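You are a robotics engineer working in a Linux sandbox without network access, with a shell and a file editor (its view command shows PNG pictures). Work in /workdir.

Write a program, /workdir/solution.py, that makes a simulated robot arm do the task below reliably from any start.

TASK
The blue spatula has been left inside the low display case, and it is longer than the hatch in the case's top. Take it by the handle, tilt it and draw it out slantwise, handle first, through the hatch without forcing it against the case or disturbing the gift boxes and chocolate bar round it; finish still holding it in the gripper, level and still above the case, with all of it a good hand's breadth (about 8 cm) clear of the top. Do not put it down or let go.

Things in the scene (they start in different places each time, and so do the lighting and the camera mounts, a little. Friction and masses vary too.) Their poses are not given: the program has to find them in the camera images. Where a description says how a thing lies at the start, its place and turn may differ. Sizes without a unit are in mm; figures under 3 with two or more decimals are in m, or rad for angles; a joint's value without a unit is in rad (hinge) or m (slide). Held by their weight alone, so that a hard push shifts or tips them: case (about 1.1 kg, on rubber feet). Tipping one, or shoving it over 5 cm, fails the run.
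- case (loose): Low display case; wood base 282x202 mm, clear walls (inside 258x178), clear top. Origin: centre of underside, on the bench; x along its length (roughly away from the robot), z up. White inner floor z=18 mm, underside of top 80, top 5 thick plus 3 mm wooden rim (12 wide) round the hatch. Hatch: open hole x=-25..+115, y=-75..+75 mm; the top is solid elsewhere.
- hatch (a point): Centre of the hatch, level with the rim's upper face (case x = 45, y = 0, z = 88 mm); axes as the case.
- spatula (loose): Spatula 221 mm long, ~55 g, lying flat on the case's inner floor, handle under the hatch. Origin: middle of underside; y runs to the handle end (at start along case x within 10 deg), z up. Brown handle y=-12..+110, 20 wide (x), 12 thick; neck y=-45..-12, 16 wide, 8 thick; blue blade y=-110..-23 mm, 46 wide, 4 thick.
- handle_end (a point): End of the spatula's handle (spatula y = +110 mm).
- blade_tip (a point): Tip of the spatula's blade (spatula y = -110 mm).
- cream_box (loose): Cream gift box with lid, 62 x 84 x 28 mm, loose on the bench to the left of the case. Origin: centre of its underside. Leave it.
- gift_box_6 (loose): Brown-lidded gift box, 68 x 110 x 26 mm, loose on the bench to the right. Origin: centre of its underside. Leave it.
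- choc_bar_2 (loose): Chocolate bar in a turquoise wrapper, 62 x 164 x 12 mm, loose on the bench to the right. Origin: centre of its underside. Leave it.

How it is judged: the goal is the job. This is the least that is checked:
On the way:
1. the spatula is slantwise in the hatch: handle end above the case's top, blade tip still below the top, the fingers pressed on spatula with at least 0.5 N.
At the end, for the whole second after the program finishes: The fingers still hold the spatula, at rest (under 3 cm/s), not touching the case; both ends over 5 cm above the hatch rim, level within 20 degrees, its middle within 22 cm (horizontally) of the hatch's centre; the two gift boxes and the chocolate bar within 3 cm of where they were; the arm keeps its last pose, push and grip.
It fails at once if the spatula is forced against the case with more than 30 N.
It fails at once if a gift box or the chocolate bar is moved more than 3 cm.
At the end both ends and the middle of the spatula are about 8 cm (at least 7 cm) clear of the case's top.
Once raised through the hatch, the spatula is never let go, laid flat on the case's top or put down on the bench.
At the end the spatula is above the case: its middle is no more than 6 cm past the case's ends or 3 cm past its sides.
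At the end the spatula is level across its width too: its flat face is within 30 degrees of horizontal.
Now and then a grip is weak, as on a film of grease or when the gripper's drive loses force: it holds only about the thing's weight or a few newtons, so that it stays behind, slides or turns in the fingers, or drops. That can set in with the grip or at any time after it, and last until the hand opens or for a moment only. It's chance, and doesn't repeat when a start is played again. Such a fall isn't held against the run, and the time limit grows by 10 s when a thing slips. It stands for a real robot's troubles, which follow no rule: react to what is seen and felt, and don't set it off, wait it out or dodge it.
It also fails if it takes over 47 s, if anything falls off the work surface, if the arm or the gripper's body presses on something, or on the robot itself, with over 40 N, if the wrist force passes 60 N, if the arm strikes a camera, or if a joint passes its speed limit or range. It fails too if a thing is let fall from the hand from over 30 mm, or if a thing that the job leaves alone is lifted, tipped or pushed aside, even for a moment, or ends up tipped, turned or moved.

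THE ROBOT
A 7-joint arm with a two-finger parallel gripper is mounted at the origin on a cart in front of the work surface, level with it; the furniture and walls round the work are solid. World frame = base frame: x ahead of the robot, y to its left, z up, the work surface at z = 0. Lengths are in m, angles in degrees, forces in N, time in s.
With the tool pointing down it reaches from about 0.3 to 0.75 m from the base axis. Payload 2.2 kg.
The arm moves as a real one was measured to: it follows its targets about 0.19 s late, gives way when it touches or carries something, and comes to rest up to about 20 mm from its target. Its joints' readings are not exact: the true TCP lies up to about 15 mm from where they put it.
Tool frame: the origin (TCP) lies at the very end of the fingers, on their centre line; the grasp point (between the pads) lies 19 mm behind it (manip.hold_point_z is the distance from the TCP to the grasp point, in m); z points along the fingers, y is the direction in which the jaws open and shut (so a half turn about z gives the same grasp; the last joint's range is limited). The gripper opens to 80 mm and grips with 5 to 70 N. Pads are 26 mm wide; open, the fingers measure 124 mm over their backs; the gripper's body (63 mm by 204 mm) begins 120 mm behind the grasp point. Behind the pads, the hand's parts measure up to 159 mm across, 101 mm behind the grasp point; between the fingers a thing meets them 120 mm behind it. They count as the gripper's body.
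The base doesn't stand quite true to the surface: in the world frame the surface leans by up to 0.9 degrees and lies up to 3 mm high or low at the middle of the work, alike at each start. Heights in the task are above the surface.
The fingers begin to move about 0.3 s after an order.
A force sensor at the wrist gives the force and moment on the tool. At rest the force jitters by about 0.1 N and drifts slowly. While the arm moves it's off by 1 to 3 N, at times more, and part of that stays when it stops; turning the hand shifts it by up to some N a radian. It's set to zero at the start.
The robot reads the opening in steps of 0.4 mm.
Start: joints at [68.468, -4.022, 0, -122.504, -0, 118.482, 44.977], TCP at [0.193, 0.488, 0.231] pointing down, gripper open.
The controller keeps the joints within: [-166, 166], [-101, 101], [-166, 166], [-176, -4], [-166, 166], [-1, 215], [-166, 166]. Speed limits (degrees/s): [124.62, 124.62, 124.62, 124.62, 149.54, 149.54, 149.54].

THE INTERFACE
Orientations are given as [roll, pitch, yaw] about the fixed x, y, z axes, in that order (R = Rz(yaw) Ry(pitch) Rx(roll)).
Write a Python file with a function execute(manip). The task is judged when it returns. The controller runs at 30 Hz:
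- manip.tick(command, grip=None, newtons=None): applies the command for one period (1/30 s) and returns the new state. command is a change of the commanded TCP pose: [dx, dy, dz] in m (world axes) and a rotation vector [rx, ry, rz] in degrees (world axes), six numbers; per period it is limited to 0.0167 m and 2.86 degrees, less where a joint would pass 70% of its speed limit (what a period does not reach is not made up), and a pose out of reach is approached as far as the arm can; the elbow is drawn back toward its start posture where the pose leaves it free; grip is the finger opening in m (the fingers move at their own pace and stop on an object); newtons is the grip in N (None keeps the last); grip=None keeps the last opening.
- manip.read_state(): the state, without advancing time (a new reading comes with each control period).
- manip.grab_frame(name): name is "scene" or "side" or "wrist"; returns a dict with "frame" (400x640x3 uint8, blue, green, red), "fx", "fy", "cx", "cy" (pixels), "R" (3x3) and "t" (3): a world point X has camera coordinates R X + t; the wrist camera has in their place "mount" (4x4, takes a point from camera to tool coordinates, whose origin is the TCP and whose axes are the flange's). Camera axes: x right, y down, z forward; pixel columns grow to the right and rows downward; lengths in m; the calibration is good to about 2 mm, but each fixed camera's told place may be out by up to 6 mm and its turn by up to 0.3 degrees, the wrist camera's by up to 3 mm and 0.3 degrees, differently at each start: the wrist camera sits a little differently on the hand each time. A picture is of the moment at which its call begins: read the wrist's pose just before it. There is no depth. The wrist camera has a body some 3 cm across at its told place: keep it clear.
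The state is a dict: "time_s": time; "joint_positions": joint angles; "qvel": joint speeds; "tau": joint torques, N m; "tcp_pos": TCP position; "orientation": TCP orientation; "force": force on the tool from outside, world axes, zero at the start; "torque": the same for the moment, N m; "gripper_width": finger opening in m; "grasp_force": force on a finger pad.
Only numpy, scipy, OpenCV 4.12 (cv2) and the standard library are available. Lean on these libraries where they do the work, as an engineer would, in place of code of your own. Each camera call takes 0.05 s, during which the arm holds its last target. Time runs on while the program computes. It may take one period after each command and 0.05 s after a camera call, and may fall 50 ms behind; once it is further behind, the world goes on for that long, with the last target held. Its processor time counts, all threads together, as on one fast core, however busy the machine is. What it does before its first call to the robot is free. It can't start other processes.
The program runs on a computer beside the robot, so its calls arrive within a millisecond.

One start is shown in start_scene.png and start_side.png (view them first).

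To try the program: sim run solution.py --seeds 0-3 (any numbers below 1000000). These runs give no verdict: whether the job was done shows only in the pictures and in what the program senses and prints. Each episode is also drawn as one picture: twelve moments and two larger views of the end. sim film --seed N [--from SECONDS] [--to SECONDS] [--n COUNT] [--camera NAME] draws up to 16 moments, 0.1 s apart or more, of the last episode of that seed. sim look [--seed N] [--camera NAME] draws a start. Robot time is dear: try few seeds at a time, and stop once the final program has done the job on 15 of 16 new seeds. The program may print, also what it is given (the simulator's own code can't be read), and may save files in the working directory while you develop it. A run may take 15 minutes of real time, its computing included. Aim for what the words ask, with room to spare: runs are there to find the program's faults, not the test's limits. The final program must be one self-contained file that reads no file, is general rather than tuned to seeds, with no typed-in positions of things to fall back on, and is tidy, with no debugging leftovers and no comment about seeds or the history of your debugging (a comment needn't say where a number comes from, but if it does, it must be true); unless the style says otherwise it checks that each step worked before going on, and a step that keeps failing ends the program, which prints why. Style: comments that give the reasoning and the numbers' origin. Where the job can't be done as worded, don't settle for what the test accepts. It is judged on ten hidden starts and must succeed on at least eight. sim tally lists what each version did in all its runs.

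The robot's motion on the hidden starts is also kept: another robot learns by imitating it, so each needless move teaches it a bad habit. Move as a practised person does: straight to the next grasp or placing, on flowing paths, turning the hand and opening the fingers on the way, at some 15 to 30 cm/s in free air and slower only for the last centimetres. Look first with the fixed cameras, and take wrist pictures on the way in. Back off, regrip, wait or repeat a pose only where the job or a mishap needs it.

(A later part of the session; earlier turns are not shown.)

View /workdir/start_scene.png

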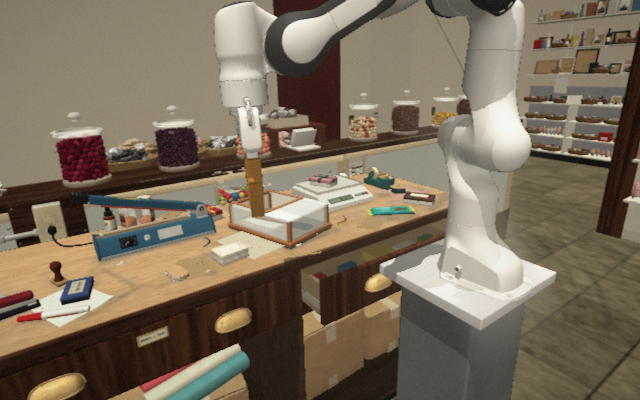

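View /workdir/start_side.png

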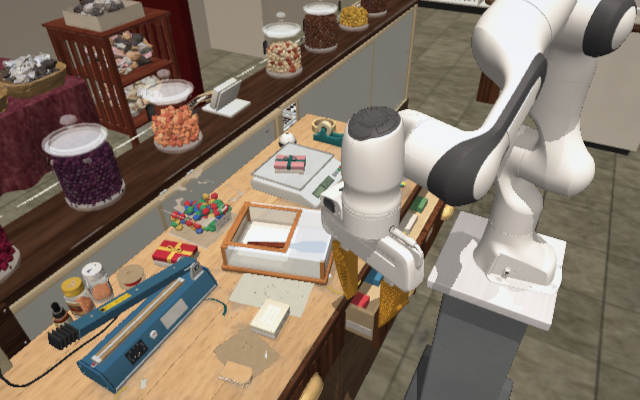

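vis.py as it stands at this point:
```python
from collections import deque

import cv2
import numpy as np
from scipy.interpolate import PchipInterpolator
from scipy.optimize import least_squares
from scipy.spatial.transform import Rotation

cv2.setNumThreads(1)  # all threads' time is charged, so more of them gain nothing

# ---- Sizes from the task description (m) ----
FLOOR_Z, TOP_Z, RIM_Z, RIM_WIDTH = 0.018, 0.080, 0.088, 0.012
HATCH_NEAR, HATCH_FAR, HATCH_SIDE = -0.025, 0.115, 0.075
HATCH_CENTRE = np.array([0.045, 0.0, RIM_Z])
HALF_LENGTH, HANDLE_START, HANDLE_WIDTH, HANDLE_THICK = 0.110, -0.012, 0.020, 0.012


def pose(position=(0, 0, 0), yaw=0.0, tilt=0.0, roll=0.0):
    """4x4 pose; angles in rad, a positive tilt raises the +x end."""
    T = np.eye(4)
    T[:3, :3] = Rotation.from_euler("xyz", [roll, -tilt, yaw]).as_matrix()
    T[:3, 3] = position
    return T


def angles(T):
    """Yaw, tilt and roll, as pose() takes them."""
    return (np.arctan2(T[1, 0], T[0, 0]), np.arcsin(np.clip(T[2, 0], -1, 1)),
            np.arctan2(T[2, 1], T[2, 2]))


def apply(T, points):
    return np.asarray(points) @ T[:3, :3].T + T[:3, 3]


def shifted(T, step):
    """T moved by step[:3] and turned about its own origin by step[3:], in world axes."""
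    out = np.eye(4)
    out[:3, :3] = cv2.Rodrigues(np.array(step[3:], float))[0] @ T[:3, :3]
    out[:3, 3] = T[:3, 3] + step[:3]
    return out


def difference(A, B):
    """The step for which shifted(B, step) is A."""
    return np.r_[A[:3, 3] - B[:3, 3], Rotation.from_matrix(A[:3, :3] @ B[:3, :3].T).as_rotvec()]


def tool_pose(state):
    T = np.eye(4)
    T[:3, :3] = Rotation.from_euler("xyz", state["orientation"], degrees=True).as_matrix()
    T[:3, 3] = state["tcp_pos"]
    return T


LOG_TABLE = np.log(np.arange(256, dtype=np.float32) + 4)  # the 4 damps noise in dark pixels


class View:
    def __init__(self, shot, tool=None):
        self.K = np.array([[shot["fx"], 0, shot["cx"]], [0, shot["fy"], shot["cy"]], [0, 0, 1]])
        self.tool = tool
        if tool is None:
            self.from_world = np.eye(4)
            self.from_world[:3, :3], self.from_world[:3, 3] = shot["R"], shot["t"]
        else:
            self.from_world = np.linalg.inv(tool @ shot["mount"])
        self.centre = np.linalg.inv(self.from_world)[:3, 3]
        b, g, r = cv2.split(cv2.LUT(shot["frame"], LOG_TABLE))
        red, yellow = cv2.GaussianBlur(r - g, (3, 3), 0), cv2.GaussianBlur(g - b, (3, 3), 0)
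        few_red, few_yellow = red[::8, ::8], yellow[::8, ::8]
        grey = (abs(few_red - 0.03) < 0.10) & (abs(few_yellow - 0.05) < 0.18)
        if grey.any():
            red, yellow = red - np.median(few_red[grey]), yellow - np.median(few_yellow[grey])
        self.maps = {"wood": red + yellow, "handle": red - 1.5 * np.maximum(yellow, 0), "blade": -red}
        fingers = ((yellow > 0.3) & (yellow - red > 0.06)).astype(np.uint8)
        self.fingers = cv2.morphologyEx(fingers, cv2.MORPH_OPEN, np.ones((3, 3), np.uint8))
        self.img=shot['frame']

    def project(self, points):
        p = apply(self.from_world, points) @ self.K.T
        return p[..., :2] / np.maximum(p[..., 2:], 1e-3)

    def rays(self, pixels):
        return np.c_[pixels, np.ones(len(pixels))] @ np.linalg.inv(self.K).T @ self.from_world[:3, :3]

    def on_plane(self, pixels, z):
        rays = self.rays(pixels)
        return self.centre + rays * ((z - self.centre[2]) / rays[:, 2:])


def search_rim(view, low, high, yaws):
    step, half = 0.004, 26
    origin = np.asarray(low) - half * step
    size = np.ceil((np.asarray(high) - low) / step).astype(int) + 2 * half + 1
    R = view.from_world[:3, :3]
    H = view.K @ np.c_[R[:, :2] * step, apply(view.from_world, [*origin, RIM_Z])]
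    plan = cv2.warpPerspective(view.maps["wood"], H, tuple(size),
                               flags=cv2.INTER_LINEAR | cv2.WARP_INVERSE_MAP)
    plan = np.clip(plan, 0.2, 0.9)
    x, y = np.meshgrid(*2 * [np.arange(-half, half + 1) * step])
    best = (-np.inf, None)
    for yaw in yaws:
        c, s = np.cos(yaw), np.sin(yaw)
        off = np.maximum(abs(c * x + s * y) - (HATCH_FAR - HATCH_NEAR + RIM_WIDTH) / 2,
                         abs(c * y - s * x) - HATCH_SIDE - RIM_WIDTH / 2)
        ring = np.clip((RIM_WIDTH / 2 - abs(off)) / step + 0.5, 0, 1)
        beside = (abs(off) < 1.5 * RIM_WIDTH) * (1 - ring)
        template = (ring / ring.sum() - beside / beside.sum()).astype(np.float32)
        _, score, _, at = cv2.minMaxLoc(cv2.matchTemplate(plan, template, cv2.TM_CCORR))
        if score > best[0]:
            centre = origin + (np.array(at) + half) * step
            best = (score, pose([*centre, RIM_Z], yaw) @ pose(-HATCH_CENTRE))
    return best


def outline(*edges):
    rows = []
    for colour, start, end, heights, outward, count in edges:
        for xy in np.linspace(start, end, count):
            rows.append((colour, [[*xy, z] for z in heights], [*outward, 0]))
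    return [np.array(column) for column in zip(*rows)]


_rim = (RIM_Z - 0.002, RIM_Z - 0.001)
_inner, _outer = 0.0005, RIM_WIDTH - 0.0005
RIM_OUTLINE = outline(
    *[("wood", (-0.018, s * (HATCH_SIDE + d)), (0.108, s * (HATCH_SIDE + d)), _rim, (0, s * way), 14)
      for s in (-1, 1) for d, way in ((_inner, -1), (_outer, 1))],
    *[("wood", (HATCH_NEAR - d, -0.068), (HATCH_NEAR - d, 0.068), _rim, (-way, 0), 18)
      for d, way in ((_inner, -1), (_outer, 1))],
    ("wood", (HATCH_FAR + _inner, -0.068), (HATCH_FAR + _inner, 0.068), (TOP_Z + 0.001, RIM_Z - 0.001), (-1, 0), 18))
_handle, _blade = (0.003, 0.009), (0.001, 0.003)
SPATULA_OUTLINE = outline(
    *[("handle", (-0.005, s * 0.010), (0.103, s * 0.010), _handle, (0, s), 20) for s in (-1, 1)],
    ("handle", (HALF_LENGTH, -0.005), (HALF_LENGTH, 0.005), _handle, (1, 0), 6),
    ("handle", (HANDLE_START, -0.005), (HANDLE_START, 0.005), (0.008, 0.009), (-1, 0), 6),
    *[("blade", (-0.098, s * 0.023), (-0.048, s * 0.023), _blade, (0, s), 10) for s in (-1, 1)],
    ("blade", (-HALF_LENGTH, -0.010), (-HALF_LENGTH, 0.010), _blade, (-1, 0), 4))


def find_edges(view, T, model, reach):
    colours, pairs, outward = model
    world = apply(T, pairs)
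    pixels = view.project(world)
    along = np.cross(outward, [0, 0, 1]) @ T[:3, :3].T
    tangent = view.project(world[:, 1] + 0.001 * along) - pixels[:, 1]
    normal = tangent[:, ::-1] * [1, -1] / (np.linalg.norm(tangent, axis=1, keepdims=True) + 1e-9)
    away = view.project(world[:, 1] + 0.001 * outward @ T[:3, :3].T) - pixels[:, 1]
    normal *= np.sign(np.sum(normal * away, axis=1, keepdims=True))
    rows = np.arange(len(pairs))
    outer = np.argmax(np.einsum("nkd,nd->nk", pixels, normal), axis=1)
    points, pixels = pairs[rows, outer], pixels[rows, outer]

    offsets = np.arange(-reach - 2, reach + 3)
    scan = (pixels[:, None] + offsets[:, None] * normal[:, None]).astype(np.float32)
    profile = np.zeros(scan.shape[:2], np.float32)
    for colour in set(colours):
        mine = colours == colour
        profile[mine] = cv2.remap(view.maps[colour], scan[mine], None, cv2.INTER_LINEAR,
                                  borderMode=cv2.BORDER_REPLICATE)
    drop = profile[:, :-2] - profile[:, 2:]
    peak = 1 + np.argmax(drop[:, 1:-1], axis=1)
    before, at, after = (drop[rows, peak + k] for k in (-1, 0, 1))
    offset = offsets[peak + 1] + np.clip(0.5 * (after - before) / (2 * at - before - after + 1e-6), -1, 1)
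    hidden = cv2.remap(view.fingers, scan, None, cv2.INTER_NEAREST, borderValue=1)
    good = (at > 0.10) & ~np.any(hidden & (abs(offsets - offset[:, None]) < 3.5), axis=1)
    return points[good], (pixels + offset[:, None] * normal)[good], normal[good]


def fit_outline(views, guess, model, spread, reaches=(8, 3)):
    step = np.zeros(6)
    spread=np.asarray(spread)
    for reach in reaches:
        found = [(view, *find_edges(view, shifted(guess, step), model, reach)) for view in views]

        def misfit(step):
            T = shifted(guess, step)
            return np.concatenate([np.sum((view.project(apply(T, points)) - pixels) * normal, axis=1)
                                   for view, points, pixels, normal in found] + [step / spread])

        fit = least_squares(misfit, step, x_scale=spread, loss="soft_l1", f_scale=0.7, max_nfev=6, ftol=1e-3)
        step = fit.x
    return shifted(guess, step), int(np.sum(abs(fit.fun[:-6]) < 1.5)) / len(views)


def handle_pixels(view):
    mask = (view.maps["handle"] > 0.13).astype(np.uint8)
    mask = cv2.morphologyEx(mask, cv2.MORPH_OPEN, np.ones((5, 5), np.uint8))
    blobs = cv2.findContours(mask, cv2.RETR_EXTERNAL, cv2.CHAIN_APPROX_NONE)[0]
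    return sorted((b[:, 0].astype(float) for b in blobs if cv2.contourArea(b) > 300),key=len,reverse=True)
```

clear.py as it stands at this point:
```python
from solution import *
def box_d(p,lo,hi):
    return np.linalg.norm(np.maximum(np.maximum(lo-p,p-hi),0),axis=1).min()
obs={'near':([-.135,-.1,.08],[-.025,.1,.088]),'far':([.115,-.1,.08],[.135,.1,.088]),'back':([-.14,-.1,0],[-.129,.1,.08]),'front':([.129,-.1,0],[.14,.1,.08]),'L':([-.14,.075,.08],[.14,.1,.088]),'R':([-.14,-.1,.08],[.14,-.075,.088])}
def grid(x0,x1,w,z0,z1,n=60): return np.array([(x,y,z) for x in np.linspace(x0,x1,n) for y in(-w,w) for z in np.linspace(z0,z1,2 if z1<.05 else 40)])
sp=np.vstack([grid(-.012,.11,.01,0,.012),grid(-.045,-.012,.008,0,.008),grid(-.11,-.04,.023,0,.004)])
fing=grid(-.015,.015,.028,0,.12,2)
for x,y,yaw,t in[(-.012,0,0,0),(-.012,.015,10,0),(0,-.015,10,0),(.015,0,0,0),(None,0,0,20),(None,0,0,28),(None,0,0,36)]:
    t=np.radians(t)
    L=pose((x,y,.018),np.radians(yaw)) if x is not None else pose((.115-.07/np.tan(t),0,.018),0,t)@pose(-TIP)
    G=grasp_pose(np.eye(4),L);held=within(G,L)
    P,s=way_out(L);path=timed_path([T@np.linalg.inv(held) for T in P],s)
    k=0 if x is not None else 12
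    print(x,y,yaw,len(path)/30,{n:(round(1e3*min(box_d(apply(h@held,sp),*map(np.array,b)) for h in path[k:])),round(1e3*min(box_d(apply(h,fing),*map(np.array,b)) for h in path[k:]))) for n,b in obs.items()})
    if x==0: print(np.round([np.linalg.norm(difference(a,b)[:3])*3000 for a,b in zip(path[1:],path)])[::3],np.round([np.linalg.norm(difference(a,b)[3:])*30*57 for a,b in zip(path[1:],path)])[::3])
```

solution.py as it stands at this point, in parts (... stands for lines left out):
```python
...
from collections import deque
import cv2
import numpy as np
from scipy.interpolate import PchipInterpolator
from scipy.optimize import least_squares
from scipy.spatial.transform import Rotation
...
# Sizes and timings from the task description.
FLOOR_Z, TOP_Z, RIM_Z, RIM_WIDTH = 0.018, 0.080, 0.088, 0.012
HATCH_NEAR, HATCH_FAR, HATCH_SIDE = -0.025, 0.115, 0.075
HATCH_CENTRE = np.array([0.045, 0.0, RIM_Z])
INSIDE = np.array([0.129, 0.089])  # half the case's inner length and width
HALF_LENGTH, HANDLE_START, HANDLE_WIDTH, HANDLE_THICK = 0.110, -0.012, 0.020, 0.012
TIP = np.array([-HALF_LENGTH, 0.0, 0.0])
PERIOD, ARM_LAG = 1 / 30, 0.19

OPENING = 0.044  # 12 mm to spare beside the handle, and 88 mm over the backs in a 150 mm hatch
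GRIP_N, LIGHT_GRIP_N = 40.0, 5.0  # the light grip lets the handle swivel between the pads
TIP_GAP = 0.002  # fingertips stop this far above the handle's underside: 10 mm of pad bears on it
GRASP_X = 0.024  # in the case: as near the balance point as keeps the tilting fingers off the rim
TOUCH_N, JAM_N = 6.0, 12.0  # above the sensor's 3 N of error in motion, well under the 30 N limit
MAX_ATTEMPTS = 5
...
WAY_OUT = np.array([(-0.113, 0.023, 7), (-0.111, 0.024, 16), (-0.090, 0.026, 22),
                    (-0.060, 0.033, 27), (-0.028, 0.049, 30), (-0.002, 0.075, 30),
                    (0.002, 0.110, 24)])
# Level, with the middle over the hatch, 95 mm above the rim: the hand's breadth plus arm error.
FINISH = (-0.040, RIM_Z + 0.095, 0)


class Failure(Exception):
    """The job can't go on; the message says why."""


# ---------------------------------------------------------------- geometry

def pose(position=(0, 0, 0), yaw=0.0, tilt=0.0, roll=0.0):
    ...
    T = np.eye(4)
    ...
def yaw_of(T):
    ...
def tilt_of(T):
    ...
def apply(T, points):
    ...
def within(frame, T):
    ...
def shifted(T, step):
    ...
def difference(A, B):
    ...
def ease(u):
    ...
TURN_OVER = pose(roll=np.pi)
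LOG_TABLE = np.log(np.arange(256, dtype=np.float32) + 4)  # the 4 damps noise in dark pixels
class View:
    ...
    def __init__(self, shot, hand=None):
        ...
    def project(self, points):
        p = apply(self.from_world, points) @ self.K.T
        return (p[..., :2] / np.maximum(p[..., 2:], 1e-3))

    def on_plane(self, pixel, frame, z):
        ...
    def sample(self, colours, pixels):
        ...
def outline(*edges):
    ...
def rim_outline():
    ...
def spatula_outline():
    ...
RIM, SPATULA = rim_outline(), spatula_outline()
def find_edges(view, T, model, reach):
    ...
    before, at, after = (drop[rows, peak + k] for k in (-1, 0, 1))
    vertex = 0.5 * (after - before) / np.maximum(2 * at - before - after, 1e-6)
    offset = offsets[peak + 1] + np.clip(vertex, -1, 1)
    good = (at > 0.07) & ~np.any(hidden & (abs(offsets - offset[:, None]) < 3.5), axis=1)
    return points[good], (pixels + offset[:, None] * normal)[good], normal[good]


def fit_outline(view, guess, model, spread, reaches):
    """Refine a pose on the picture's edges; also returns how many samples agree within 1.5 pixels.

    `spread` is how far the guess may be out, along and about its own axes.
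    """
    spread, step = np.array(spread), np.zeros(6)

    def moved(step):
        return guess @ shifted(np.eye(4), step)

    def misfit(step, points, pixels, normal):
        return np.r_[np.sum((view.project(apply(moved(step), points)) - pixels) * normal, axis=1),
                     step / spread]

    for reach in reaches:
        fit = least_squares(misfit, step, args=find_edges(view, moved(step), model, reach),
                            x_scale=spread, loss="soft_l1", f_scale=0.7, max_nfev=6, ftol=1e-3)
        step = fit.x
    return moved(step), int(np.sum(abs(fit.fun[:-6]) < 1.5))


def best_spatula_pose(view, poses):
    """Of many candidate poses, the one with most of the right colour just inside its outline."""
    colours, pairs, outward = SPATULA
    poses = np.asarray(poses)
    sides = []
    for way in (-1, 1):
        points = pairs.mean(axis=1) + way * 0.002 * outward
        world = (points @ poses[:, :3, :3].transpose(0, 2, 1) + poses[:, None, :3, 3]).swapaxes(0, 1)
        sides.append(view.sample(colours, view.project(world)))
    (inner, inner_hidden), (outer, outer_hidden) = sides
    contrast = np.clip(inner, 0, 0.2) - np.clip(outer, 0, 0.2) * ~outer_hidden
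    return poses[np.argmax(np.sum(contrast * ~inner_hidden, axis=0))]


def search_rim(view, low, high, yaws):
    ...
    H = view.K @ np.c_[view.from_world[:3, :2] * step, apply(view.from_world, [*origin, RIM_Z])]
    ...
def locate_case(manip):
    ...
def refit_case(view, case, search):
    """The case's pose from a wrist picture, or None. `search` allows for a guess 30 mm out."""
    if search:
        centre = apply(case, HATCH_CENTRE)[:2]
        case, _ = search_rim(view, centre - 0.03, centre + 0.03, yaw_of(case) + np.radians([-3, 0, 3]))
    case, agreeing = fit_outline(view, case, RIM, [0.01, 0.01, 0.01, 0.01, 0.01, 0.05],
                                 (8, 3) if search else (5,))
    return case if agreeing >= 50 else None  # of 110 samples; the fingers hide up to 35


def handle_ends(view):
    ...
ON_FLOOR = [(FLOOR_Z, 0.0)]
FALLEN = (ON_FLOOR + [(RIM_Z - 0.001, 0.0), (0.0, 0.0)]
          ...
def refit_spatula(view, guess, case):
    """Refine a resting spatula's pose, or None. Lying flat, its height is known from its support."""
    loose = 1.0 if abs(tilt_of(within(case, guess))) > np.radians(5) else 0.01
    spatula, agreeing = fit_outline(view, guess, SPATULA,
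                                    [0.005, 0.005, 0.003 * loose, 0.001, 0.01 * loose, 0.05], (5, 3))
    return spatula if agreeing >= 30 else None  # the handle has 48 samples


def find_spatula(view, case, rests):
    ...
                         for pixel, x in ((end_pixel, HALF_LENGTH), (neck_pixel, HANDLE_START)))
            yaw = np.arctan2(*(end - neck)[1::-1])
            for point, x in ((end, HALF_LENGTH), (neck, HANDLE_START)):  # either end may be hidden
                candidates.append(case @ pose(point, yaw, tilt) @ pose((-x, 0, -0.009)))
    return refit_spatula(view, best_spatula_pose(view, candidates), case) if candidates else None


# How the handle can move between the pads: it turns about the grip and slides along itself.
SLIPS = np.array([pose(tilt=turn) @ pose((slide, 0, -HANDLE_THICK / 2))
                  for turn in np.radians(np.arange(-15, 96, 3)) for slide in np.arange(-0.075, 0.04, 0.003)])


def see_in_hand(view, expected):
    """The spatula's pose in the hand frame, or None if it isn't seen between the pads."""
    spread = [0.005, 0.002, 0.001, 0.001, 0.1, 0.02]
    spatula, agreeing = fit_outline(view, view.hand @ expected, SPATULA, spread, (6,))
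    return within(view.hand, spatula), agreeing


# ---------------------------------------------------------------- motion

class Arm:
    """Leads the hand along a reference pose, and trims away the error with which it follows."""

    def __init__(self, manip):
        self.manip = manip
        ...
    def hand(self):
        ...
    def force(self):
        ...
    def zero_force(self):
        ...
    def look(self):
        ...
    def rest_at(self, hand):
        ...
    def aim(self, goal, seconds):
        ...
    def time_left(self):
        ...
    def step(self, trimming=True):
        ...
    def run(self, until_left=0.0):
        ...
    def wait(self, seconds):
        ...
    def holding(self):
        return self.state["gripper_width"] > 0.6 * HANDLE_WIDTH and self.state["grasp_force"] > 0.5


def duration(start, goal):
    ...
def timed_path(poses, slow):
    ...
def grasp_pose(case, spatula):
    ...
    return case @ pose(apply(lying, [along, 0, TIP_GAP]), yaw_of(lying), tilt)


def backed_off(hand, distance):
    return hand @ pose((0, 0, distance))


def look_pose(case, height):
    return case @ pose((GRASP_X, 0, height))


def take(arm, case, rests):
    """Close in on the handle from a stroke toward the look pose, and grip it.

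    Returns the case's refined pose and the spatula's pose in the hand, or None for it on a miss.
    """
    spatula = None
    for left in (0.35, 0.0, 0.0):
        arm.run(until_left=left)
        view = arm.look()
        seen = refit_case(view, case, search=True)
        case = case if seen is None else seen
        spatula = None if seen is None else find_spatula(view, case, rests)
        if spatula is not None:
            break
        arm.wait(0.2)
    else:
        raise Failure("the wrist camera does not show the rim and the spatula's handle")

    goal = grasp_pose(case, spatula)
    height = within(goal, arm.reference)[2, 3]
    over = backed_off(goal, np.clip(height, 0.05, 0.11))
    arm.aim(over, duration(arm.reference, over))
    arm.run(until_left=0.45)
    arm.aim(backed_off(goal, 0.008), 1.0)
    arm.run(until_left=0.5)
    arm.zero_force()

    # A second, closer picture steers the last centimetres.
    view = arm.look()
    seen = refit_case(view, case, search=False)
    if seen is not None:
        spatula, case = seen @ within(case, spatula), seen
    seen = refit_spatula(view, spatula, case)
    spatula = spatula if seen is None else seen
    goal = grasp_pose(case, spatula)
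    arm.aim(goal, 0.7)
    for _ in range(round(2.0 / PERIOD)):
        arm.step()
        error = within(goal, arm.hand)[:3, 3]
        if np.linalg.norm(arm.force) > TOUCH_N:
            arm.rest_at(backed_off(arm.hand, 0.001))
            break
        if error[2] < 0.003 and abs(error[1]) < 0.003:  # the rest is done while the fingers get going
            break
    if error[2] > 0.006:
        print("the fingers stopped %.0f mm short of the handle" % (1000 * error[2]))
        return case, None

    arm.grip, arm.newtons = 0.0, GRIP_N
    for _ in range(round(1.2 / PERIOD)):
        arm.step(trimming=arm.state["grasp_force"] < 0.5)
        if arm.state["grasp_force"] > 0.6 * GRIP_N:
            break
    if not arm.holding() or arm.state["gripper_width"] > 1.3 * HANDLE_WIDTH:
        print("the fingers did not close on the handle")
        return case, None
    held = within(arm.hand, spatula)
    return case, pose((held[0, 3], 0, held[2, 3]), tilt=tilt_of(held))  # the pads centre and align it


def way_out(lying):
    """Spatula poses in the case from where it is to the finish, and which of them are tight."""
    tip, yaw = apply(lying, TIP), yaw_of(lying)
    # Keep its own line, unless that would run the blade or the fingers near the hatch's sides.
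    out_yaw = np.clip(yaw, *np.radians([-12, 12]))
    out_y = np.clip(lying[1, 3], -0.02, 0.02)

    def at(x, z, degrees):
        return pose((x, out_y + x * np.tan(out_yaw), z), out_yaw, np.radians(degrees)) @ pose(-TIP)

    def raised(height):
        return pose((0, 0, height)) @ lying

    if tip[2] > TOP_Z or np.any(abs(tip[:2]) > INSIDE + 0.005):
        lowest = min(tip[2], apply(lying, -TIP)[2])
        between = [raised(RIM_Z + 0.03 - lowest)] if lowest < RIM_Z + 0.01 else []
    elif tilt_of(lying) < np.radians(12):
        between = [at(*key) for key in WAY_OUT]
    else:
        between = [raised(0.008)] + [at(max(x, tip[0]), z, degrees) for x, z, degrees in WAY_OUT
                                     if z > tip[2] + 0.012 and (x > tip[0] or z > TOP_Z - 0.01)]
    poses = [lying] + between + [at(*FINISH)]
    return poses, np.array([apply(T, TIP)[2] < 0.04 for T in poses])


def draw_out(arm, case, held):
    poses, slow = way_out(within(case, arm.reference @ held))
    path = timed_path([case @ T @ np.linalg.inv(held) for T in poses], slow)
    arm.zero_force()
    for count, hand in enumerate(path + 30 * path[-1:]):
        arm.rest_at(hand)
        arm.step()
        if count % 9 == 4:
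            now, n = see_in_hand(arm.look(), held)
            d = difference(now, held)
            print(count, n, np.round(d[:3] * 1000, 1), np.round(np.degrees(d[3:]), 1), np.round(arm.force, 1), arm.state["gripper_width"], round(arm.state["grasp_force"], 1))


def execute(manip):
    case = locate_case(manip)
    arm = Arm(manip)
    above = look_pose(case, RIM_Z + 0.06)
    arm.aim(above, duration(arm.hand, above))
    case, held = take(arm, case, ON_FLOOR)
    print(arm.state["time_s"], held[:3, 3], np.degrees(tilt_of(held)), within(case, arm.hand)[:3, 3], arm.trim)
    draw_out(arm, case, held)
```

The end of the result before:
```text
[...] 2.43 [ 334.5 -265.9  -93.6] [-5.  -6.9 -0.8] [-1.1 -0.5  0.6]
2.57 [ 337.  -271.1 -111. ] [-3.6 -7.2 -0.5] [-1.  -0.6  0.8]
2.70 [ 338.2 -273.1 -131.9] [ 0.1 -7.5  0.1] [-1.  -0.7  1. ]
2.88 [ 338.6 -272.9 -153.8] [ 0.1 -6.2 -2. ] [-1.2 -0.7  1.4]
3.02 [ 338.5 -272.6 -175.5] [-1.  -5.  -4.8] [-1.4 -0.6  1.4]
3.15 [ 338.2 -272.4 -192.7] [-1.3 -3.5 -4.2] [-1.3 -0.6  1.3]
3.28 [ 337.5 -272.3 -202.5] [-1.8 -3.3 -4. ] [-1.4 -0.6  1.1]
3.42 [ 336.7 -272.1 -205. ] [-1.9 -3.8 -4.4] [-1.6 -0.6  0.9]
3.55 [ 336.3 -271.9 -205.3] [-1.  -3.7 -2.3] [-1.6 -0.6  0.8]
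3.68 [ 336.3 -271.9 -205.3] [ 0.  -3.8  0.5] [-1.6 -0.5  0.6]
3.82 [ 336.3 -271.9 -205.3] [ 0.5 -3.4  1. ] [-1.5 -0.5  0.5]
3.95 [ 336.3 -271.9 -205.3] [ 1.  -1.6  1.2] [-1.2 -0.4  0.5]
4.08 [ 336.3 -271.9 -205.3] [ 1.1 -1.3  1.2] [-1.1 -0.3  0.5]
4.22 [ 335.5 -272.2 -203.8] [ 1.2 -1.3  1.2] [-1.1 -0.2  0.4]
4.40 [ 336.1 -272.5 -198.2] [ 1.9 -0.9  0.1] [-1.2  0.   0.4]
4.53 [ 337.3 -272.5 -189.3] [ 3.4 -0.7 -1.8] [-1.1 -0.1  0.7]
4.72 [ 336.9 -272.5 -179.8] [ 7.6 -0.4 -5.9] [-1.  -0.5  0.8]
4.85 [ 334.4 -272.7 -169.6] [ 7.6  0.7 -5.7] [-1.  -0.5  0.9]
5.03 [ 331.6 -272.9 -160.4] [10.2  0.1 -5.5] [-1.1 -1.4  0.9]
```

```bash
cd /workdir; cat > ev.py <<'E'
from solution import *
import pickle,sys
np.set_printoptions(precision=1,suppress=True,linewidth=200)
H=lambda s:pose(s['tcp_pos'],np.radians(s['orientation'][2]),-np.radians(s['orientation'][1]),np.radians(s['orientation'][0]))@TURN_OVER
def box_d(p,lo,hi): return np.linalg.norm(np.maximum(np.maximum(lo-p,p-hi),0),axis=1).min()
obs={'near':([-.135,-.1,.08],[-.025,.1,.088]),'far':([.115,-.1,.08],[.135,.1,.088]),'back':([-.14,-.1,0],[-.129,.1,.08])}
def grid(x0,x1,w,z0,z1,n=60): return np.array([(x,y,z) for x in np.linspace(x0,x1,n) for y in(-w,w) for z in (z0,z1)])
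sp=np.vstack([grid(-.012,.11,.01,0,.012),grid(-.045,-.012,.008,0,.008),grid(-.11,-.04,.023,0,.004)])
verbose='-v' in sys.argv
for f in [a for a in sys.argv[1:] if a!='-v']:
    log,fr,end=pickle.load(open(f,'rb'))[:3]
    case,_=search_rim(View(fr[0][2]),(0.30, -0.55), (0.78, 0.55),np.radians(np.arange(-28, 62, 4)))
    W=[(st,x) for n,st,x in fr if n=='wrist']
    for st,x in W[:2]:
        v=View(x,H(st)); case=refit_case(v,case,True); S=find_spatula(v,case,ON_FLOOR)
    i0=next(i for i,l in enumerate(log) if l[0]['grasp_force']>20)
    held=within(H(log[i0][0]),S); held=pose((held[0,3],0,held[2,3]),tilt=tilt_of(held))
    rows=[]
    for st,*_ in log[i0:]:
        L=within(case,H(st)@held); P=apply(L,sp)
        rows.append([1e3*box_d(P,*map(np.array,b)) for b in obs.values()])
        if verbose and len(rows)%4==0: print('%.2f'%st['time_s'],apply(L,TIP)*1e3,np.degrees([tilt_of(L)]),np.array(rows[-1]))
    Fz=max(np.linalg.norm(l[0]['force']) for l in log[:i0])
    print(f[-12:],'start',within(case,S)[:3,3]*1e3,'min gaps',np.min(rows,0),'landF %.1f'%Fz,'held z %.1f'%(held[2,3]*1e3),'end mid',L[:3,3]*1e3,'lowest over rim %.0f'%(1e3*(P[:,2].min()-RIM_Z)),'tilt %.1f'%np.degrees(tilt_of(L)),'w',log[-1][0]['gripper_width'])
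E
python3 ev.py -v d/run_1799217858671.pkl; python3 ev.py d/run*
```

```text
4.18 [-114.9   25.3   18.1] [-0.1] [50.3 51.2 10.5]
4.37 [-114.7   25.3   18.2] [-0.] [50.2 51.1 10.7]
4.50 [-114.1   24.3   17.2] [0.5] [50.4 50.  11.4]
4.68 [-108.    23.3   13.6] [3.5] [49.8 41.2 17.5]
4.82 [-107.1   24.3   14.7] [5.7] [45.3 32.  18.3]
4.95 [-104.6   23.8   15.7] [8.7] [39.8 19.7 20.5]
5.13 [-106.2   23.3   17.6] [12.7] [30.6 10.2 18.7]
5.27 [-106.6   21.8   19. ] [15.4] [24.5 10.5 18.1]
5.45 [-104.4   19.8   21.5] [18.9] [16.8 12.8 20. ]
5.58 [-99.4  17.9  23.8] [20.8] [14.6 16.8 24.8]
5.77 [-88.4  15.1  25.8] [23.5] [15.7 24.2 35.7]
5.90 [-83.8  13.6  26.6] [24.6] [15.2 27.3 40.2]
6.08 [-73.3  12.5  29.6] [26.5] [14.7 32.  50.6]
6.22 [-62.   12.4  34. ] [28.] [17.2 35.5 61.8]
6.35 [-45.7  13.1  42.3] [29.5] [17.  39.5 77.9]
6.53 [-18.5  11.9  60.1] [30.9] [ 15.1  44.9 105. ]
6.67 [-4.6 10.8 73.4] [30.6] [ 15.3  48.7 118.8]
6.85 [ 3.3  7.5 98.6] [26.8] [ 26.6  60.1 128.7]
6.98 [ -2.1   6.3 116. ] [22.7] [ 33.6  71.1 127.9]
7.17 [-21.5   3.7 149.7] [13.9] [ 61.5  92.8 125. ]
7.30 [-30.1   4.5 168.6] [9.1] [ 80.4 102.6 130.1]
7.48 [-41.3   7.3 184.2] [2.8] [ 96.1 103.7 133.9]
7.62 [-39.4   9.7 183.8] [1.3] [ 95.7  99.2 134.9]
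7.75 [-37.9  11.7 180.9] [0.6] [ 92.9  94.5 133.7]
7.93 [-37.   13.  179.5] [0.1] [ 91.5  91.8 133.3]
8.07 [-36.8  12.9 180.2] [0.] [ 92.2  92.3 134. ]
8.25 [-36.5  12.6 181. ] [-0.] [ 92.9  92.9 134.7]
8.38 [-36.5  12.5 181. ] [-0.1] [ 92.9  92.8 134.7]
8.57 [-36.6  12.8 181. ] [-0.1] [ 92.9  92.6 134.6]
17858671.pkl start [-6.7  5.3 18. ] min gaps [13.9  9.7 10.5] landF 14.6 held z -0.5 end mid [ 72.2  -2.9 180.8] lowest over rim 92 tilt -0.1 w 0.016469
17851616.pkl start [-9.6 -2.  18. ] min gaps [11.6  8.6  8.5] landF 8.3 held z 1.2 end mid [ 76.2  -5.5 180.7] lowest over rim 92 tilt -0.2 w 0.016469
17856686.pkl start [-2.8 11.3 18. ] min gaps [ 9.   7.8 15.5] landF 7.6 held z 1.4 end mid [ 76.8  16.  180. ] lowest over rim 92 tilt -0.1 w 0.014554
17858671.pkl start [-6.7  5.3 18. ] min gaps [13.9  9.7 10.5] landF 14.6 held z -0.5 end mid [ 72.2  -2.9 180.8] lowest over rim 92 tilt -0.1 w 0.016469
```

```bash
cd /workdir; python3 - <<'E'
s=open('solution.py').read()
def rep(a,b):
    global s
    assert s.count(a)==1,a
    s=s.replace(a,b)
def between(a,b,new):
    global s
    i=s.index(a); j=s.index(b,i) if b else len(s)
    s=s[:i]+new+s[j:]
between('PERIOD, ARM_LAG','class Failure','''PERIOD = 1 / 30

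ARM_LAG = 0.23  # logged moves lag a little more than the stated 0.19 s
OPENING = 0.044  # 12 mm to spare beside the handle, and 88 mm over the backs in a 150 mm hatch
GRIP_N, LIGHT_GRIP_N = 40.0, 10.0  # the light grip lets the handle swivel between the pads
TIP_GAP = 0.002  # fingertips stop this far above the handle's underside: 10 mm of pad bears on it
PIVOT = np.array([0, 0, HANDLE_THICK / 2 - TIP_GAP])  # the handle's centre line, in the hand frame
GRASP_X = 0.024  # in the case: as near the balance point as keeps the tilting fingers off the rim
TOUCH_N, JAM_N = 6.0, 13.0  # above the sensor's 3 N of error in motion, well under the 30 N limit
MAX_TURN = np.radians(28)  # a turn in the fingers that the hand can cancel by leaning, within reach
MAX_ATTEMPTS = 4

# The way out, as (blade tip x, blade tip z, tilt in degrees) in the case. The handle end swings
# up past the far rim while the tip stays back; only then does the spatula slide forward, at up
# to 30 degrees, until the tip is past the near rim. The gaps to the rim stay over 12 mm.
WAY_OUT = [(-0.115, 0.027, 5), (-0.114, 0.027, 16), (-0.088, 0.028, 22), (-0.054, 0.033, 27),
           (-0.023, 0.046, 30), (0.003, 0.073, 30), (0.003, 0.110, 23)]
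# It ends level with its middle over the hatch, 95 mm above the rim: 80 plus the arm's error.
FINISH_TIP_X, FINISH_Z = -0.035, RIM_Z + 0.095
# Laying it back with the tip sliding on the floor, as (blade tip x, tilt in degrees). Steeper
# than the first of these, friction would jam the tip, so there it only pivots.
WAY_DOWN = [(np.inf, 45), (-0.050, 33), (-0.088, 22), (-0.113, 15), (-0.113, 0)]


''')
rep("return (p[..., :2] / np.maximum(p[..., 2:], 1e-3))","return p[..., :2] / np.maximum(p[..., 2:], 1e-3)")
between('def fit_outline','def best_spatula_pose','''def fit_outline(view, guess, model, spread, reaches, pivot=(0, 0, 0)):
    """Refine a pose on the picture's edges; also returns the model points that agree within 1.5 pixels.

    `spread` is how far the guess may be out, along its own axes and about them through `pivot`.
    """
    spread, step = np.array(spread), np.zeros(6)
    to_pivot, back = pose(pivot), pose(-np.array(pivot))

    def moved(step):
        return guess @ shifted(to_pivot, step) @ back

    def misfit(step, points, pixels, normal):
        return np.r_[np.sum((view.project(apply(moved(step), points)) - pixels) * normal, axis=1),
                     step / spread]

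    for reach in reaches:
        edges = find_edges(view, moved(step), model, reach)
        fit = least_squares(misfit, step, args=edges, x_scale=spread, loss="soft_l1", f_scale=0.7,
                            max_nfev=6, ftol=1e-3)
        step = fit.x
    return moved(step), edges[0][abs(fit.fun[:-6]) < 1.5]


''')
rep("if agreeing >= 50","if len(agreeing) >= 50")
rep("if agreeing >= 30","if len(agreeing) >= 30")
between('# How the handle can move','# ---------------------------------------------------------------- motion','''# How the handle can sit between the pads: turned about the grip, and slid along itself.
SEATS = np.array([pose(PIVOT, tilt=turn) @ pose((-along, 0, -HANDLE_THICK / 2))
                  for turn in np.radians(np.arange(-15, 96, 3)) for along in np.arange(0, 0.1, 0.003)])


def squared_up(held):
    """The pads centre and align the handle, whatever the camera's small errors suggest."""
    return pose((held[0, 3], 0, held[2, 3]), tilt=np.arctan2(held[2, 0], held[0, 0]))


def see_in_hand(view, expected):
    """The spatula's pose in the hand frame: near the expected one, or failing that in any seat.

    A turn mostly shows as a shift of the line where the brown handle meets the blue neck.
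    """
    def fit(guess):
        pivot = apply(np.linalg.inv(guess), view.hand[:3, 3] + view.hand[:3, :3] @ PIVOT)
        return fit_outline(view, guess, SPATULA, [0.005, 0.002, 0.001, 0.001, 0.1, 0.02], (6, 3), pivot)

    spatula, agreeing = fit(view.hand @ expected)
    if len(agreeing) < 20 or np.sum(abs(agreeing[:, 0] - HANDLE_START) < 0.002) < 3:
        other, others = fit(best_spatula_pose(view, view.hand @ SEATS))
        spatula = other if len(others) > len(agreeing) or len(agreeing) < 20 else spatula
    return squared_up(within(view.hand, spatula))


''')
rep('''        return self.state["gripper_width"] > 0.6 * HANDLE_WIDTH and self.state["grasp_force"] > 0.5
''','''        """The soft pads close to 14..18 mm on the handle, and to nothing without it."""
        return 0.4 * HANDLE_WIDTH < self.state["gripper_width"] < 1.3 * HANDLE_WIDTH

    def gripping_firmly(self):
        return self.state["grasp_force"] > 0.6 * GRIP_N

    def release(self):
        self.rest_at(self.hand)
        self.grip, self.newtons = OPENING, GRIP_N
        for _ in range(round(1.0 / PERIOD)):
            self.step()
            if self.state["gripper_width"] > OPENING - 0.004:
                break
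''')
between('def look_pose',None,'''def look_pose(case, height):
    return case @ pose((GRASP_X, 0, RIM_Z + height))


def approach(arm, case, rests):
    """While a stroke to the look pose runs out, find the spatula and carry on down to it.

    Returns the poses of the case and the spatula, with the hand still on its way down.
    """
    for left in (0.3, 0.0, 0.0):
        arm.run(until_left=left)
        view = arm.look()
        seen = refit_case(view, case, search=True)
        spatula = None if seen is None else find_spatula(view, seen, rests)
        if spatula is not None:
            break
        arm.wait(0.2)
    else:
        raise Failure("the wrist camera does not show both the rim and the spatula's handle")
    case = seen
    if abs(yaw_of(within(case, spatula))) > np.radians(75):
        raise Failure("the spatula lies crosswise or back to front, where the hand can't turn to")

    # Line up before the fingers enter the hatch, and come down to 12 mm short of the grasp.
    goal = grasp_pose(case, spatula)
    over = backed_off(goal, np.clip(within(goal, arm.reference)[2, 3], 0.05, 0.11))
    arm.aim(over, duration(arm.reference, over))
    arm.run(until_left=0.45)
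    arm.aim(backed_off(goal, 0.012), 1.0)
    arm.run(until_left=0.5)
    arm.zero_force()

    # A second, closer picture steers the last centimetres.
    view = arm.look()
    seen = refit_case(view, case, search=False)
    if seen is not None:
        spatula, case = seen @ within(case, spatula), seen
    seen = refit_spatula(view, spatula, case)
    spatula = spatula if seen is None else seen
    arm.aim(backed_off(grasp_pose(case, spatula), 0.012), 0.5)
    return case, spatula


def grip(arm, case, spatula):
    """Settle onto the handle and close. Returns the spatula's pose in the hand, or None on a miss."""
    goal = grasp_pose(case, spatula)
    arm.aim(goal, arm.time_left + 0.5)
    touched = False
    for _ in range(round(3.0 / PERIOD)):
        error = within(goal, arm.hand)[:3, 3]
        pressed = np.linalg.norm(arm.force) > TOUCH_N and arm.state["gripper_width"] > 1.3 * HANDLE_WIDTH
        if pressed and not touched:
            touched = True
            arm.rest_at(backed_off(arm.hand, 0.001))
            if error[2] > 0.006:
                print("the fingers met something %.0f mm above the grasp" % (1000 * error[2]))
                return None
        # The fingers take 0.6 s to reach the handle, in which the hand covers the last millimetres.
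        if arm.grip > 0 and (touched or (error[2] < 0.005 and abs(error[1]) < 0.005)):
            arm.grip, give_up = 0.0, arm.state["time_s"] + 1.1
        if arm.grip == 0 and (arm.gripping_firmly() and arm.holding() or arm.state["time_s"] > give_up):
            break
        arm.step(trimming=arm.state["grasp_force"] < 0.5)
    if not (arm.holding() and arm.gripping_firmly()):
        print("no firm grip: %.1f mm, %.1f N" % (1000 * arm.state["gripper_width"], arm.state["grasp_force"]))
        return None
    return squared_up(within(arm.hand, spatula))


def in_lane(lying, x, z, tilt):
    """A spatula pose in the case, by its tip and tilt, on the line along which it now lies.

    The line is bent inward if it would run the blade or the fingers near the hatch's sides.
    """
    yaw = np.clip(np.arctan2(-lying[0, 1], lying[1, 1]), *np.radians([-12, 12]))
    y = np.clip(lying[1, 3] - lying[0, 3] * np.tan(yaw), -0.02, 0.02)
    return pose((x, y + x * np.tan(yaw), z), yaw, tilt) @ pose(-TIP)


def way_out(lying, turn):
    """Spatula poses in the case from where it is to the finish; `turn` is its tilt in the hand."""
    tip = apply(lying, TIP)
    if tip[2] > TOP_Z or np.any(abs(tip[:2]) > INSIDE + 0.005):  # already out: straight up first
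        rise = RIM_Z + 0.03 - min(tip[2], apply(lying, -TIP)[2])
        between = [pose((0, 0, rise)) @ lying] if rise > 0.02 else []
    elif tilt_of(lying) < np.radians(12):
        between = [in_lane(lying, x, z, np.radians(degrees)) for x, z, degrees in WAY_OUT]
    else:  # already slantwise: join the way out further on
        between = [pose((0, 0, 0.005)) @ lying]
        between += [in_lane(lying, max(x, tip[0]), z, np.radians(degrees)) for x, z, degrees in WAY_OUT
                    if z > tip[2] + 0.01 and (x > tip[0] or z > TOP_Z - 0.01)]
    # To cancel a turn the hand leans outward; finishing nearer the robot keeps the wrist,
    # about 0.3 m up the hand, within reach.
    finish = in_lane(lying, FINISH_TIP_X - 0.3 * np.sin(max(turn, 0)), FINISH_Z, 0.0)
    return [lying] + between + [finish]


def moved_in_hand(held, before, degrees):
    step = difference(held, before)
    return abs(step[4]) > np.radians(degrees) or np.linalg.norm(step[:3]) > 0.006


def carry(arm, case, held):
    """Follow the way out. Returns "out", or why it stopped: "lost", "jammed" or "slipped"."""
    poses = way_out(within(case, arm.reference @ held), tilt_of(held))
    path = timed_path([case @ T @ np.linalg.inv(held) for T in poses],
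                      np.array([apply(T, TIP)[2] < 0.04 for T in poses]))
    path += round(0.5 / PERIOD) * path[-1:]  # the arm's lag runs out
    for count, hand in enumerate(path):
        arm.rest_at(hand)
        arm.step()
        if not arm.holding():
            return "lost"
        if np.linalg.norm(arm.force) > JAM_N:
            return "jammed"
        # A greasy grip feels like a sound one, so look three times a second, and at the very end.
        if (len(path) - 1 - count) % 10 == 0 and moved_in_hand(see_in_hand(arm.look(), held), held, 4.5):
            return "slipped"
    return "out"


def draw_out(arm, case, held):
    """Bring the spatula out, allowing for small slips. If that fails, it is left lying."""
    for _ in range(3):
        outcome = carry(arm, case, held)
        if outcome == "out":
            lying = within(case, arm.hand @ held)
            clear = min(apply(lying, [TIP, -TIP])[:, 2]) - RIM_Z
            if clear < 0.08 or abs(tilt_of(lying)) > np.radians(10):
                print("the arm stopped short of the finish")
                continue
            print("holding the spatula %.0f mm above the rim, %.1f degrees from level"
                  % (1000 * clear, np.degrees(abs(tilt_of(lying)))))
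            return True
        print("%.1f s: the spatula %s" % (arm.state["time_s"], "was lost" if outcome == "lost" else outcome))
        if outcome == "jammed":
            arm.rest_at(arm.hand)
        arm.wait(0.3)  # the arm comes to rest
        if not arm.holding():
            return False
        held = see_in_hand(arm.look(), held)
        # Once the handle is up through the hatch it is not given up for a small turn.
        # Before that, a fresh grip costs little.
        raised = apply(within(case, arm.hand @ held), -TIP)[2] > TOP_Z
        if outcome == "jammed" or not raised or abs(tilt_of(held)) > MAX_TURN:
            break
    lay_back(arm, case, held)
    return False


def lay_back(arm, case, held):
    """Return a badly held spatula to the case's floor, so that it can be gripped anew without a fall."""
    def follow(hands, limit):
        for hand in timed_path([arm.reference] + hands, np.ones(len(hands) + 1, bool)):
            if not arm.holding() or np.linalg.norm(arm.force) > limit:
                arm.rest_at(arm.hand)
                return
            arm.rest_at(hand)
            arm.step()
        arm.wait(ARM_LAG)

    lying = within(case, arm.reference @ held)
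    tip, tilt = apply(lying, TIP), np.arctan2(lying[2, 0], lying[2, 2])
    if tip[2] > FLOOR_Z + 0.015:
        # Tip first to the floor, on a line 30 mm from the near rim.
        outside = tip[2] > TOP_Z - 0.01
        tilt = max(tilt, np.radians(30)) if outside else tilt
        heights = [RIM_Z + 0.025, TOP_Z - 0.01, FLOOR_Z] if outside else [FLOOR_Z]
        poses = [in_lane(lying, max(HATCH_NEAR + 0.03 / np.sin(tilt) - max(TOP_Z - z, 0.01) / np.tan(tilt),
                                    WAY_DOWN[-1][0]), z, tilt) for z in heights]
        follow([case @ T @ np.linalg.inv(held) for T in poses], TOUCH_N + 2)
        tip = apply(poses[-1], TIP)

    # Then down flat, swivelling in a light grip while the hand comes upright.
    arm.newtons = LIGHT_GRIP_N
    pivot = apply(np.linalg.inv(held), PIVOT)
    hand_tilt = tilt_of(within(case, arm.reference))
    hands = []
    for x, degrees in WAY_DOWN:
        if degrees == 0 or np.radians(degrees + 3) < tilt:
            T = in_lane(lying, min(x, tip[0]) if degrees else x, FLOOR_Z, np.radians(degrees))
            lean = hand_tilt * np.radians(degrees) / max(tilt, 0.1)
            hands.append(case @ pose(apply(T, pivot), yaw_of(T), lean) @ pose(-PIVOT))
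    follow(hands, JAM_N + 5)


def find_again(arm, case):
    """After a mishap, open the hand and find the spatula, backing off only if it isn't at the fingers."""
    arm.release()
    spatula = find_spatula(arm.look(), case, FALLEN)
    if spatula is not None and abs(tilt_of(within(case, spatula))) < np.radians(3):
        off = difference(within(arm.hand, grasp_pose(case, spatula)), np.eye(4))
        if np.all(abs(off) < [0.025, 0.008, 0.03, 0.1, 0.25, 0.15]) and np.linalg.norm(arm.force) < TOUCH_N:
            return case, spatula
    # Straight up, then over the hatch, high enough to clear a handle that sticks up out of it.
    above = look_pose(case, 0.11)
    rise = max(above[2, 3] - arm.hand[2, 3], 0)
    arm.aim(pose((0, 0, rise)) @ arm.hand, max(0.3, rise / 0.15))
    arm.run(until_left=0.4)
    arm.aim(above, duration(arm.reference, above))
    arm.run()
    return approach(arm, case, FALLEN)


def execute(manip):
    try:
        case = locate_case(manip)
        arm = Arm(manip)
        above = look_pose(case, 0.06)
        arm.aim(above, duration(arm.hand, above))
        for attempt in range(MAX_ATTEMPTS):
            case, spatula = find_again(arm, case) if attempt else approach(arm, case, ON_FLOOR)
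            held = grip(arm, case, spatula)
            if held is not None and draw_out(arm, case, held):
                return
        raise Failure("the spatula was not brought out in %d attempts" % MAX_ATTEMPTS)
    except Failure as failure:
        print("giving up:", failure)
''')
open('solution.py','w').write(s)
E
sed -i 's/P,s=way_out(L);/P=way_out(L,0);s=np.array([apply(T,TIP)[2]<.04 for T in P]);/' clear.py; python3 clear.py
cat > t4.py <<'E'
from solution import *
import pickle,sys,time
H=lambda s:pose(s['tcp_pos'],np.radians(s['orientation'][2]),-np.radians(s['orientation'][1]),np.radians(s['orientation'][0]))@TURN_OVER
np.set_printoptions(precision=1,suppress=True,linewidth=200)
for f,x in(('d/run_1799217856686.pkl',-.0327),('d/run_1799217858671.pkl',-.0345)):
  log,fr,end=pickle.load(open(f,'rb'))
  for n,st,sh in fr[3:]:
    t=time.time();h=see_in_hand(View(sh,H(st)),pose((x,0,0.001)));print(round(st['time_s'],2),h[:3,3]*1e3,np.degrees([tilt_of(h)]),round(time.time()-t,3))
E
python3 t4.py
cat >> harness.py <<'E'
_see=see_in_hand
def see_in_hand(view,expected):
    h=_see(view,expected)
    if moved_in_hand(h,expected,2.5): print('   in hand',np.round(h[:3,3]*1e3,1),round(np.degrees(np.arctan2(h[2,0],h[0,0])),1))
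    return h
_grip=grip
def grip(arm,case,sp):
    L=within(case,sp); print('   %.1f grip at'%arm.state['time_s'],np.round(L[:3,3]*1e3,1),'yaw %.1f tilt %.1f'%(np.degrees(yaw_of(L)),np.degrees(tilt_of(L))))
    return _grip(arm,case,sp)
E
cat solution.py harness.py > dev.py; mkdir -p d/old; mv d/run* d/old; sim run dev.py --seeds 4-9; python3 ev.py d/run*
```

```text
-0.012 0 0 2.966666666666667 {'near': (12, 29), 'far': (16, 32), 'back': (7, 131), 'front': (25, 46), 'L': (52, 47), 'R': (52, 47)}
-0.012 0.015 10 2.966666666666667 {'near': (11, 22), 'far': (17, 30), 'back': (5, 125), 'front': (26, 45), 'L': (27, 20), 'R': (67, 65)}
0 -0.015 10 2.966666666666667 {'near': (11, 11), 'far': (17, 31), 'back': (8, 114), 'front': (19, 46), 'L': (58, 51), 'R': (38, 31)}
[ 1.  3.  6.  7.  6.  6.  6.  5.  5.  5.  7.  9.  9.  7.  7.  8. 10. 15.
 18. 18. 18. 14. 13.  7.  7.  7.  8.  7.  3.  0.] [ 1.  6. 12. 17. 19. 22. 25. 25. 23. 19. 18. 17. 15. 13. 12. 12. 12. 18.
 14.  0.  0. 11. 48. 42. 45. 48. 49. 36. 16.  1.]
0.015 0 0 3.033333333333333 {'near': (12, 18), 'far': (16, 33), 'back': (12, 120), 'front': (4, 48), 'L': (52, 47), 'R': (52, 47)}
None 0 0 1.7666666666666666 {'near': (22, 57), 'far': (19, 33), 'back': (59, 156), 'front': (32, 48), 'L': (52, 47), 'R': (52, 47)}
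None 0 0 1.2 {'near': (26, 128), 'far': (35, 38), 'back': (126, 222), 'front': (49, 51), 'L': (52, 59), 'R': (52, 59)}
None 0 0 1.1333333333333333 {'near': (42, 147), 'far': (38, 50), 'back': (139, 238), 'front': (52, 58), 'L': (52, 69), 'R': (52, 69)}
4.15 [-33.9   0.    1.2] [0.4] 0.058
4.5 [-34.1   0.    1.9] [-0.8] 0.047
4.85 [-33.7   0.    2. ] [-0.8] 0.047
5.2 [-33.8   0.    1.9] [-0.6] 0.05
5.55 [-33.8   0.    1.9] [-0.1] 0.051
5.9 [-33.6   0.   -2.6] [6.3] 0.057
6.25 [-33.3   0.   -4.2] [8.5] 0.055
6.6 [-31.6   0.   -1.4] [4.6] 0.05
6.95 [-33.3   0.   -4.4] [8.5] 0.057
7.3 [-33.5   0.   -4.7] [9.2] 0.054
7.65 [-33.4   0.   -4.7] [9.5] 0.051
8.0 [-33.4   0.   -4.7] [9.3] 0.051
8.35 [-33.4   0.   -4.7] [9.3] 0.051
4.25 [-36.6   0.   -0.1] [0.9] 0.048
4.6 [-36.7   0.    0.7] [-0.2] 0.05
4.95 [-36.6   0.    0.9] [-0.5] 0.041
5.3 [-36.6   0.    0.8] [-0.8] 0.045
5.65 [-36.6   0.    0.9] [-0.4] 0.044
6.0 [-36.6   0.    0.8] [-0.] 0.043
6.35 [-36.6   0.    0.7] [-0.1] 0.04
6.7 [-36.6   0.    0.8] [-0.1] 0.041
7.05 [-36.7   0.    0.7] [0.] 0.046
7.4 [-36.6   0.    0.5] [-0.3] 0.041
7.75 [-36.7   0.    0.4] [-0.1] 0.041
8.1 [-36.7   0.    0.5] [-0.2] 0.045
8.45 [-36.6   0.    0.5] [-0.2] 0.045
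seed 4: ran (9.68 s)
  peaks (forces smoothed over 0.04 s; joint_speed as a share of its limit): {'wrist_N': 3.35, 'joint_speed': 0.6}
  printed:
       2.9 grip at [-6.  -3.6 18. ] yaw -5.9 tilt -0.0
    holding the spatula 91 mm above the rim, 0.3 degrees from level
    end 8.23 d/run_1799218229240.pkl
seed 5: ran (9.32 s)
  peaks (forces smoothed over 0.04 s; joint_speed as a share of its limit): {'wrist_N': 2.64, 'joint_speed': 0.58}
  printed:
       2.5 grip at [-10.4   9.3  18. ] yaw -8.7 tilt -0.0
    holding the spatula 91 mm above the rim, 0.2 degrees from level
    end 7.87 d/run_1799218223351.pkl
seed 6: ran (9.52 s)
  peaks (forces smoothed over 0.04 s; joint_speed as a share of its limit): {'wrist_N': 3.22, 'joint_speed': 0.63}
  printed:
       2.7 grip at [-2.6  3.  18. ] yaw -3.0 tilt -0.0
    holding the spatula 90 mm above the rim, 0.4 degrees from level
    end 8.07 d/run_1799218221274.pkl
seed 7: ran (9.52 s)
  peaks (forces smoothed over 0.04 s; joint_speed as a share of its limit): {'wrist_N': 2.13, 'joint_speed': 0.55}
  printed:
       2.7 grip at [-9.5  8.9 18. ] yaw 5.8 tilt -0.0
    holding the spatula 91 mm above the rim, 0.3 degrees from level
    end 8.07 d/run_1799218226640.pkl
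seed 8: ran (9.68 s)
  peaks (forces smoothed over 0.04 s; joint_speed as a share of its limit): {'wrist_N': 2.77, 'joint_speed': 0.6}
  printed:
       2.9 grip at [-4.  -2.7 18. ] yaw -2.3 tilt -0.0
    holding the spatula 91 mm above the rim, 0.2 degrees from level
    end 8.23 d/run_1799218279536.pkl
seed 9: ran (9.52 s, 0.07 s of it while the program computed)
  peaks (forces smoothed over 0.04 s; joint_speed as a share of its limit): {'wrist_N': 2.73, 'joint_speed': 0.58}
  printed:
       2.7 grip at [-5.5  9.9 18. ] yaw 7.6 tilt -0.0
    holding the spatula 91 mm above the rim, 0.2 degrees from level
    end 8.07 d/run_1799218283933.pkl
seed 4 drawn, picture: /workdir/pics/film_22_4.png
seed 5 drawn, picture: /workdir/pics/film_22_5.png
seed 6 drawn, picture: /workdir/pics/film_22_6.png
seed 7 drawn, picture: /workdir/pics/film_22_7.png
seed 8 drawn, picture: /workdir/pics/film_22_8.png
seed 9 drawn, picture: /workdir/pics/film_22_9.png
6 run
18221274.pkl start [-2.9  3.  18. ] min gaps [10.6 10.6 14.9] landF 4.0 held z -1.7 end mid [ 79.1   0.7 178.4] lowest over rim 89 tilt 0.4 w 0.016086
18223351.pkl start [-10.4   9.3  18. ] min gaps [9.5 9.9 6.5] landF 3.5 held z -1.1 end mid [ 79.5  -3.4 179.4] lowest over rim 91 tilt 0.2 w 0.016469
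18226640.pkl start [-8.3  8.7 18. ] min gaps [9.1 9.  8.9] landF 3.4 held z 0.7 end mid [ 76.8  20.2 181.5] lowest over rim 93 tilt 0.3 w 0.016469
18229240.pkl start [-6.5 -3.2 18. ] min gaps [10.7 10.4 10.8] landF 3.8 held z -1.9 end mid [ 80.  -10.  178.4] lowest over rim 90 tilt 0.3 w 0.016469
18279536.pkl start [-3.9 -2.9 18. ] min gaps [11.   9.9 14.2] landF 3.4 held z -1.0 end mid [ 80.4  -6.3 179.5] lowest over rim 91 tilt 0.2 w 0.016469
18283933.pkl start [-5.7  9.7 18. ] min gaps [10.  10.4 11.2] landF 2.7 held z -1.1 end mid [ 80.4  20.2 179. ] lowest over rim 91 tilt 0.2 w 0.016469
```

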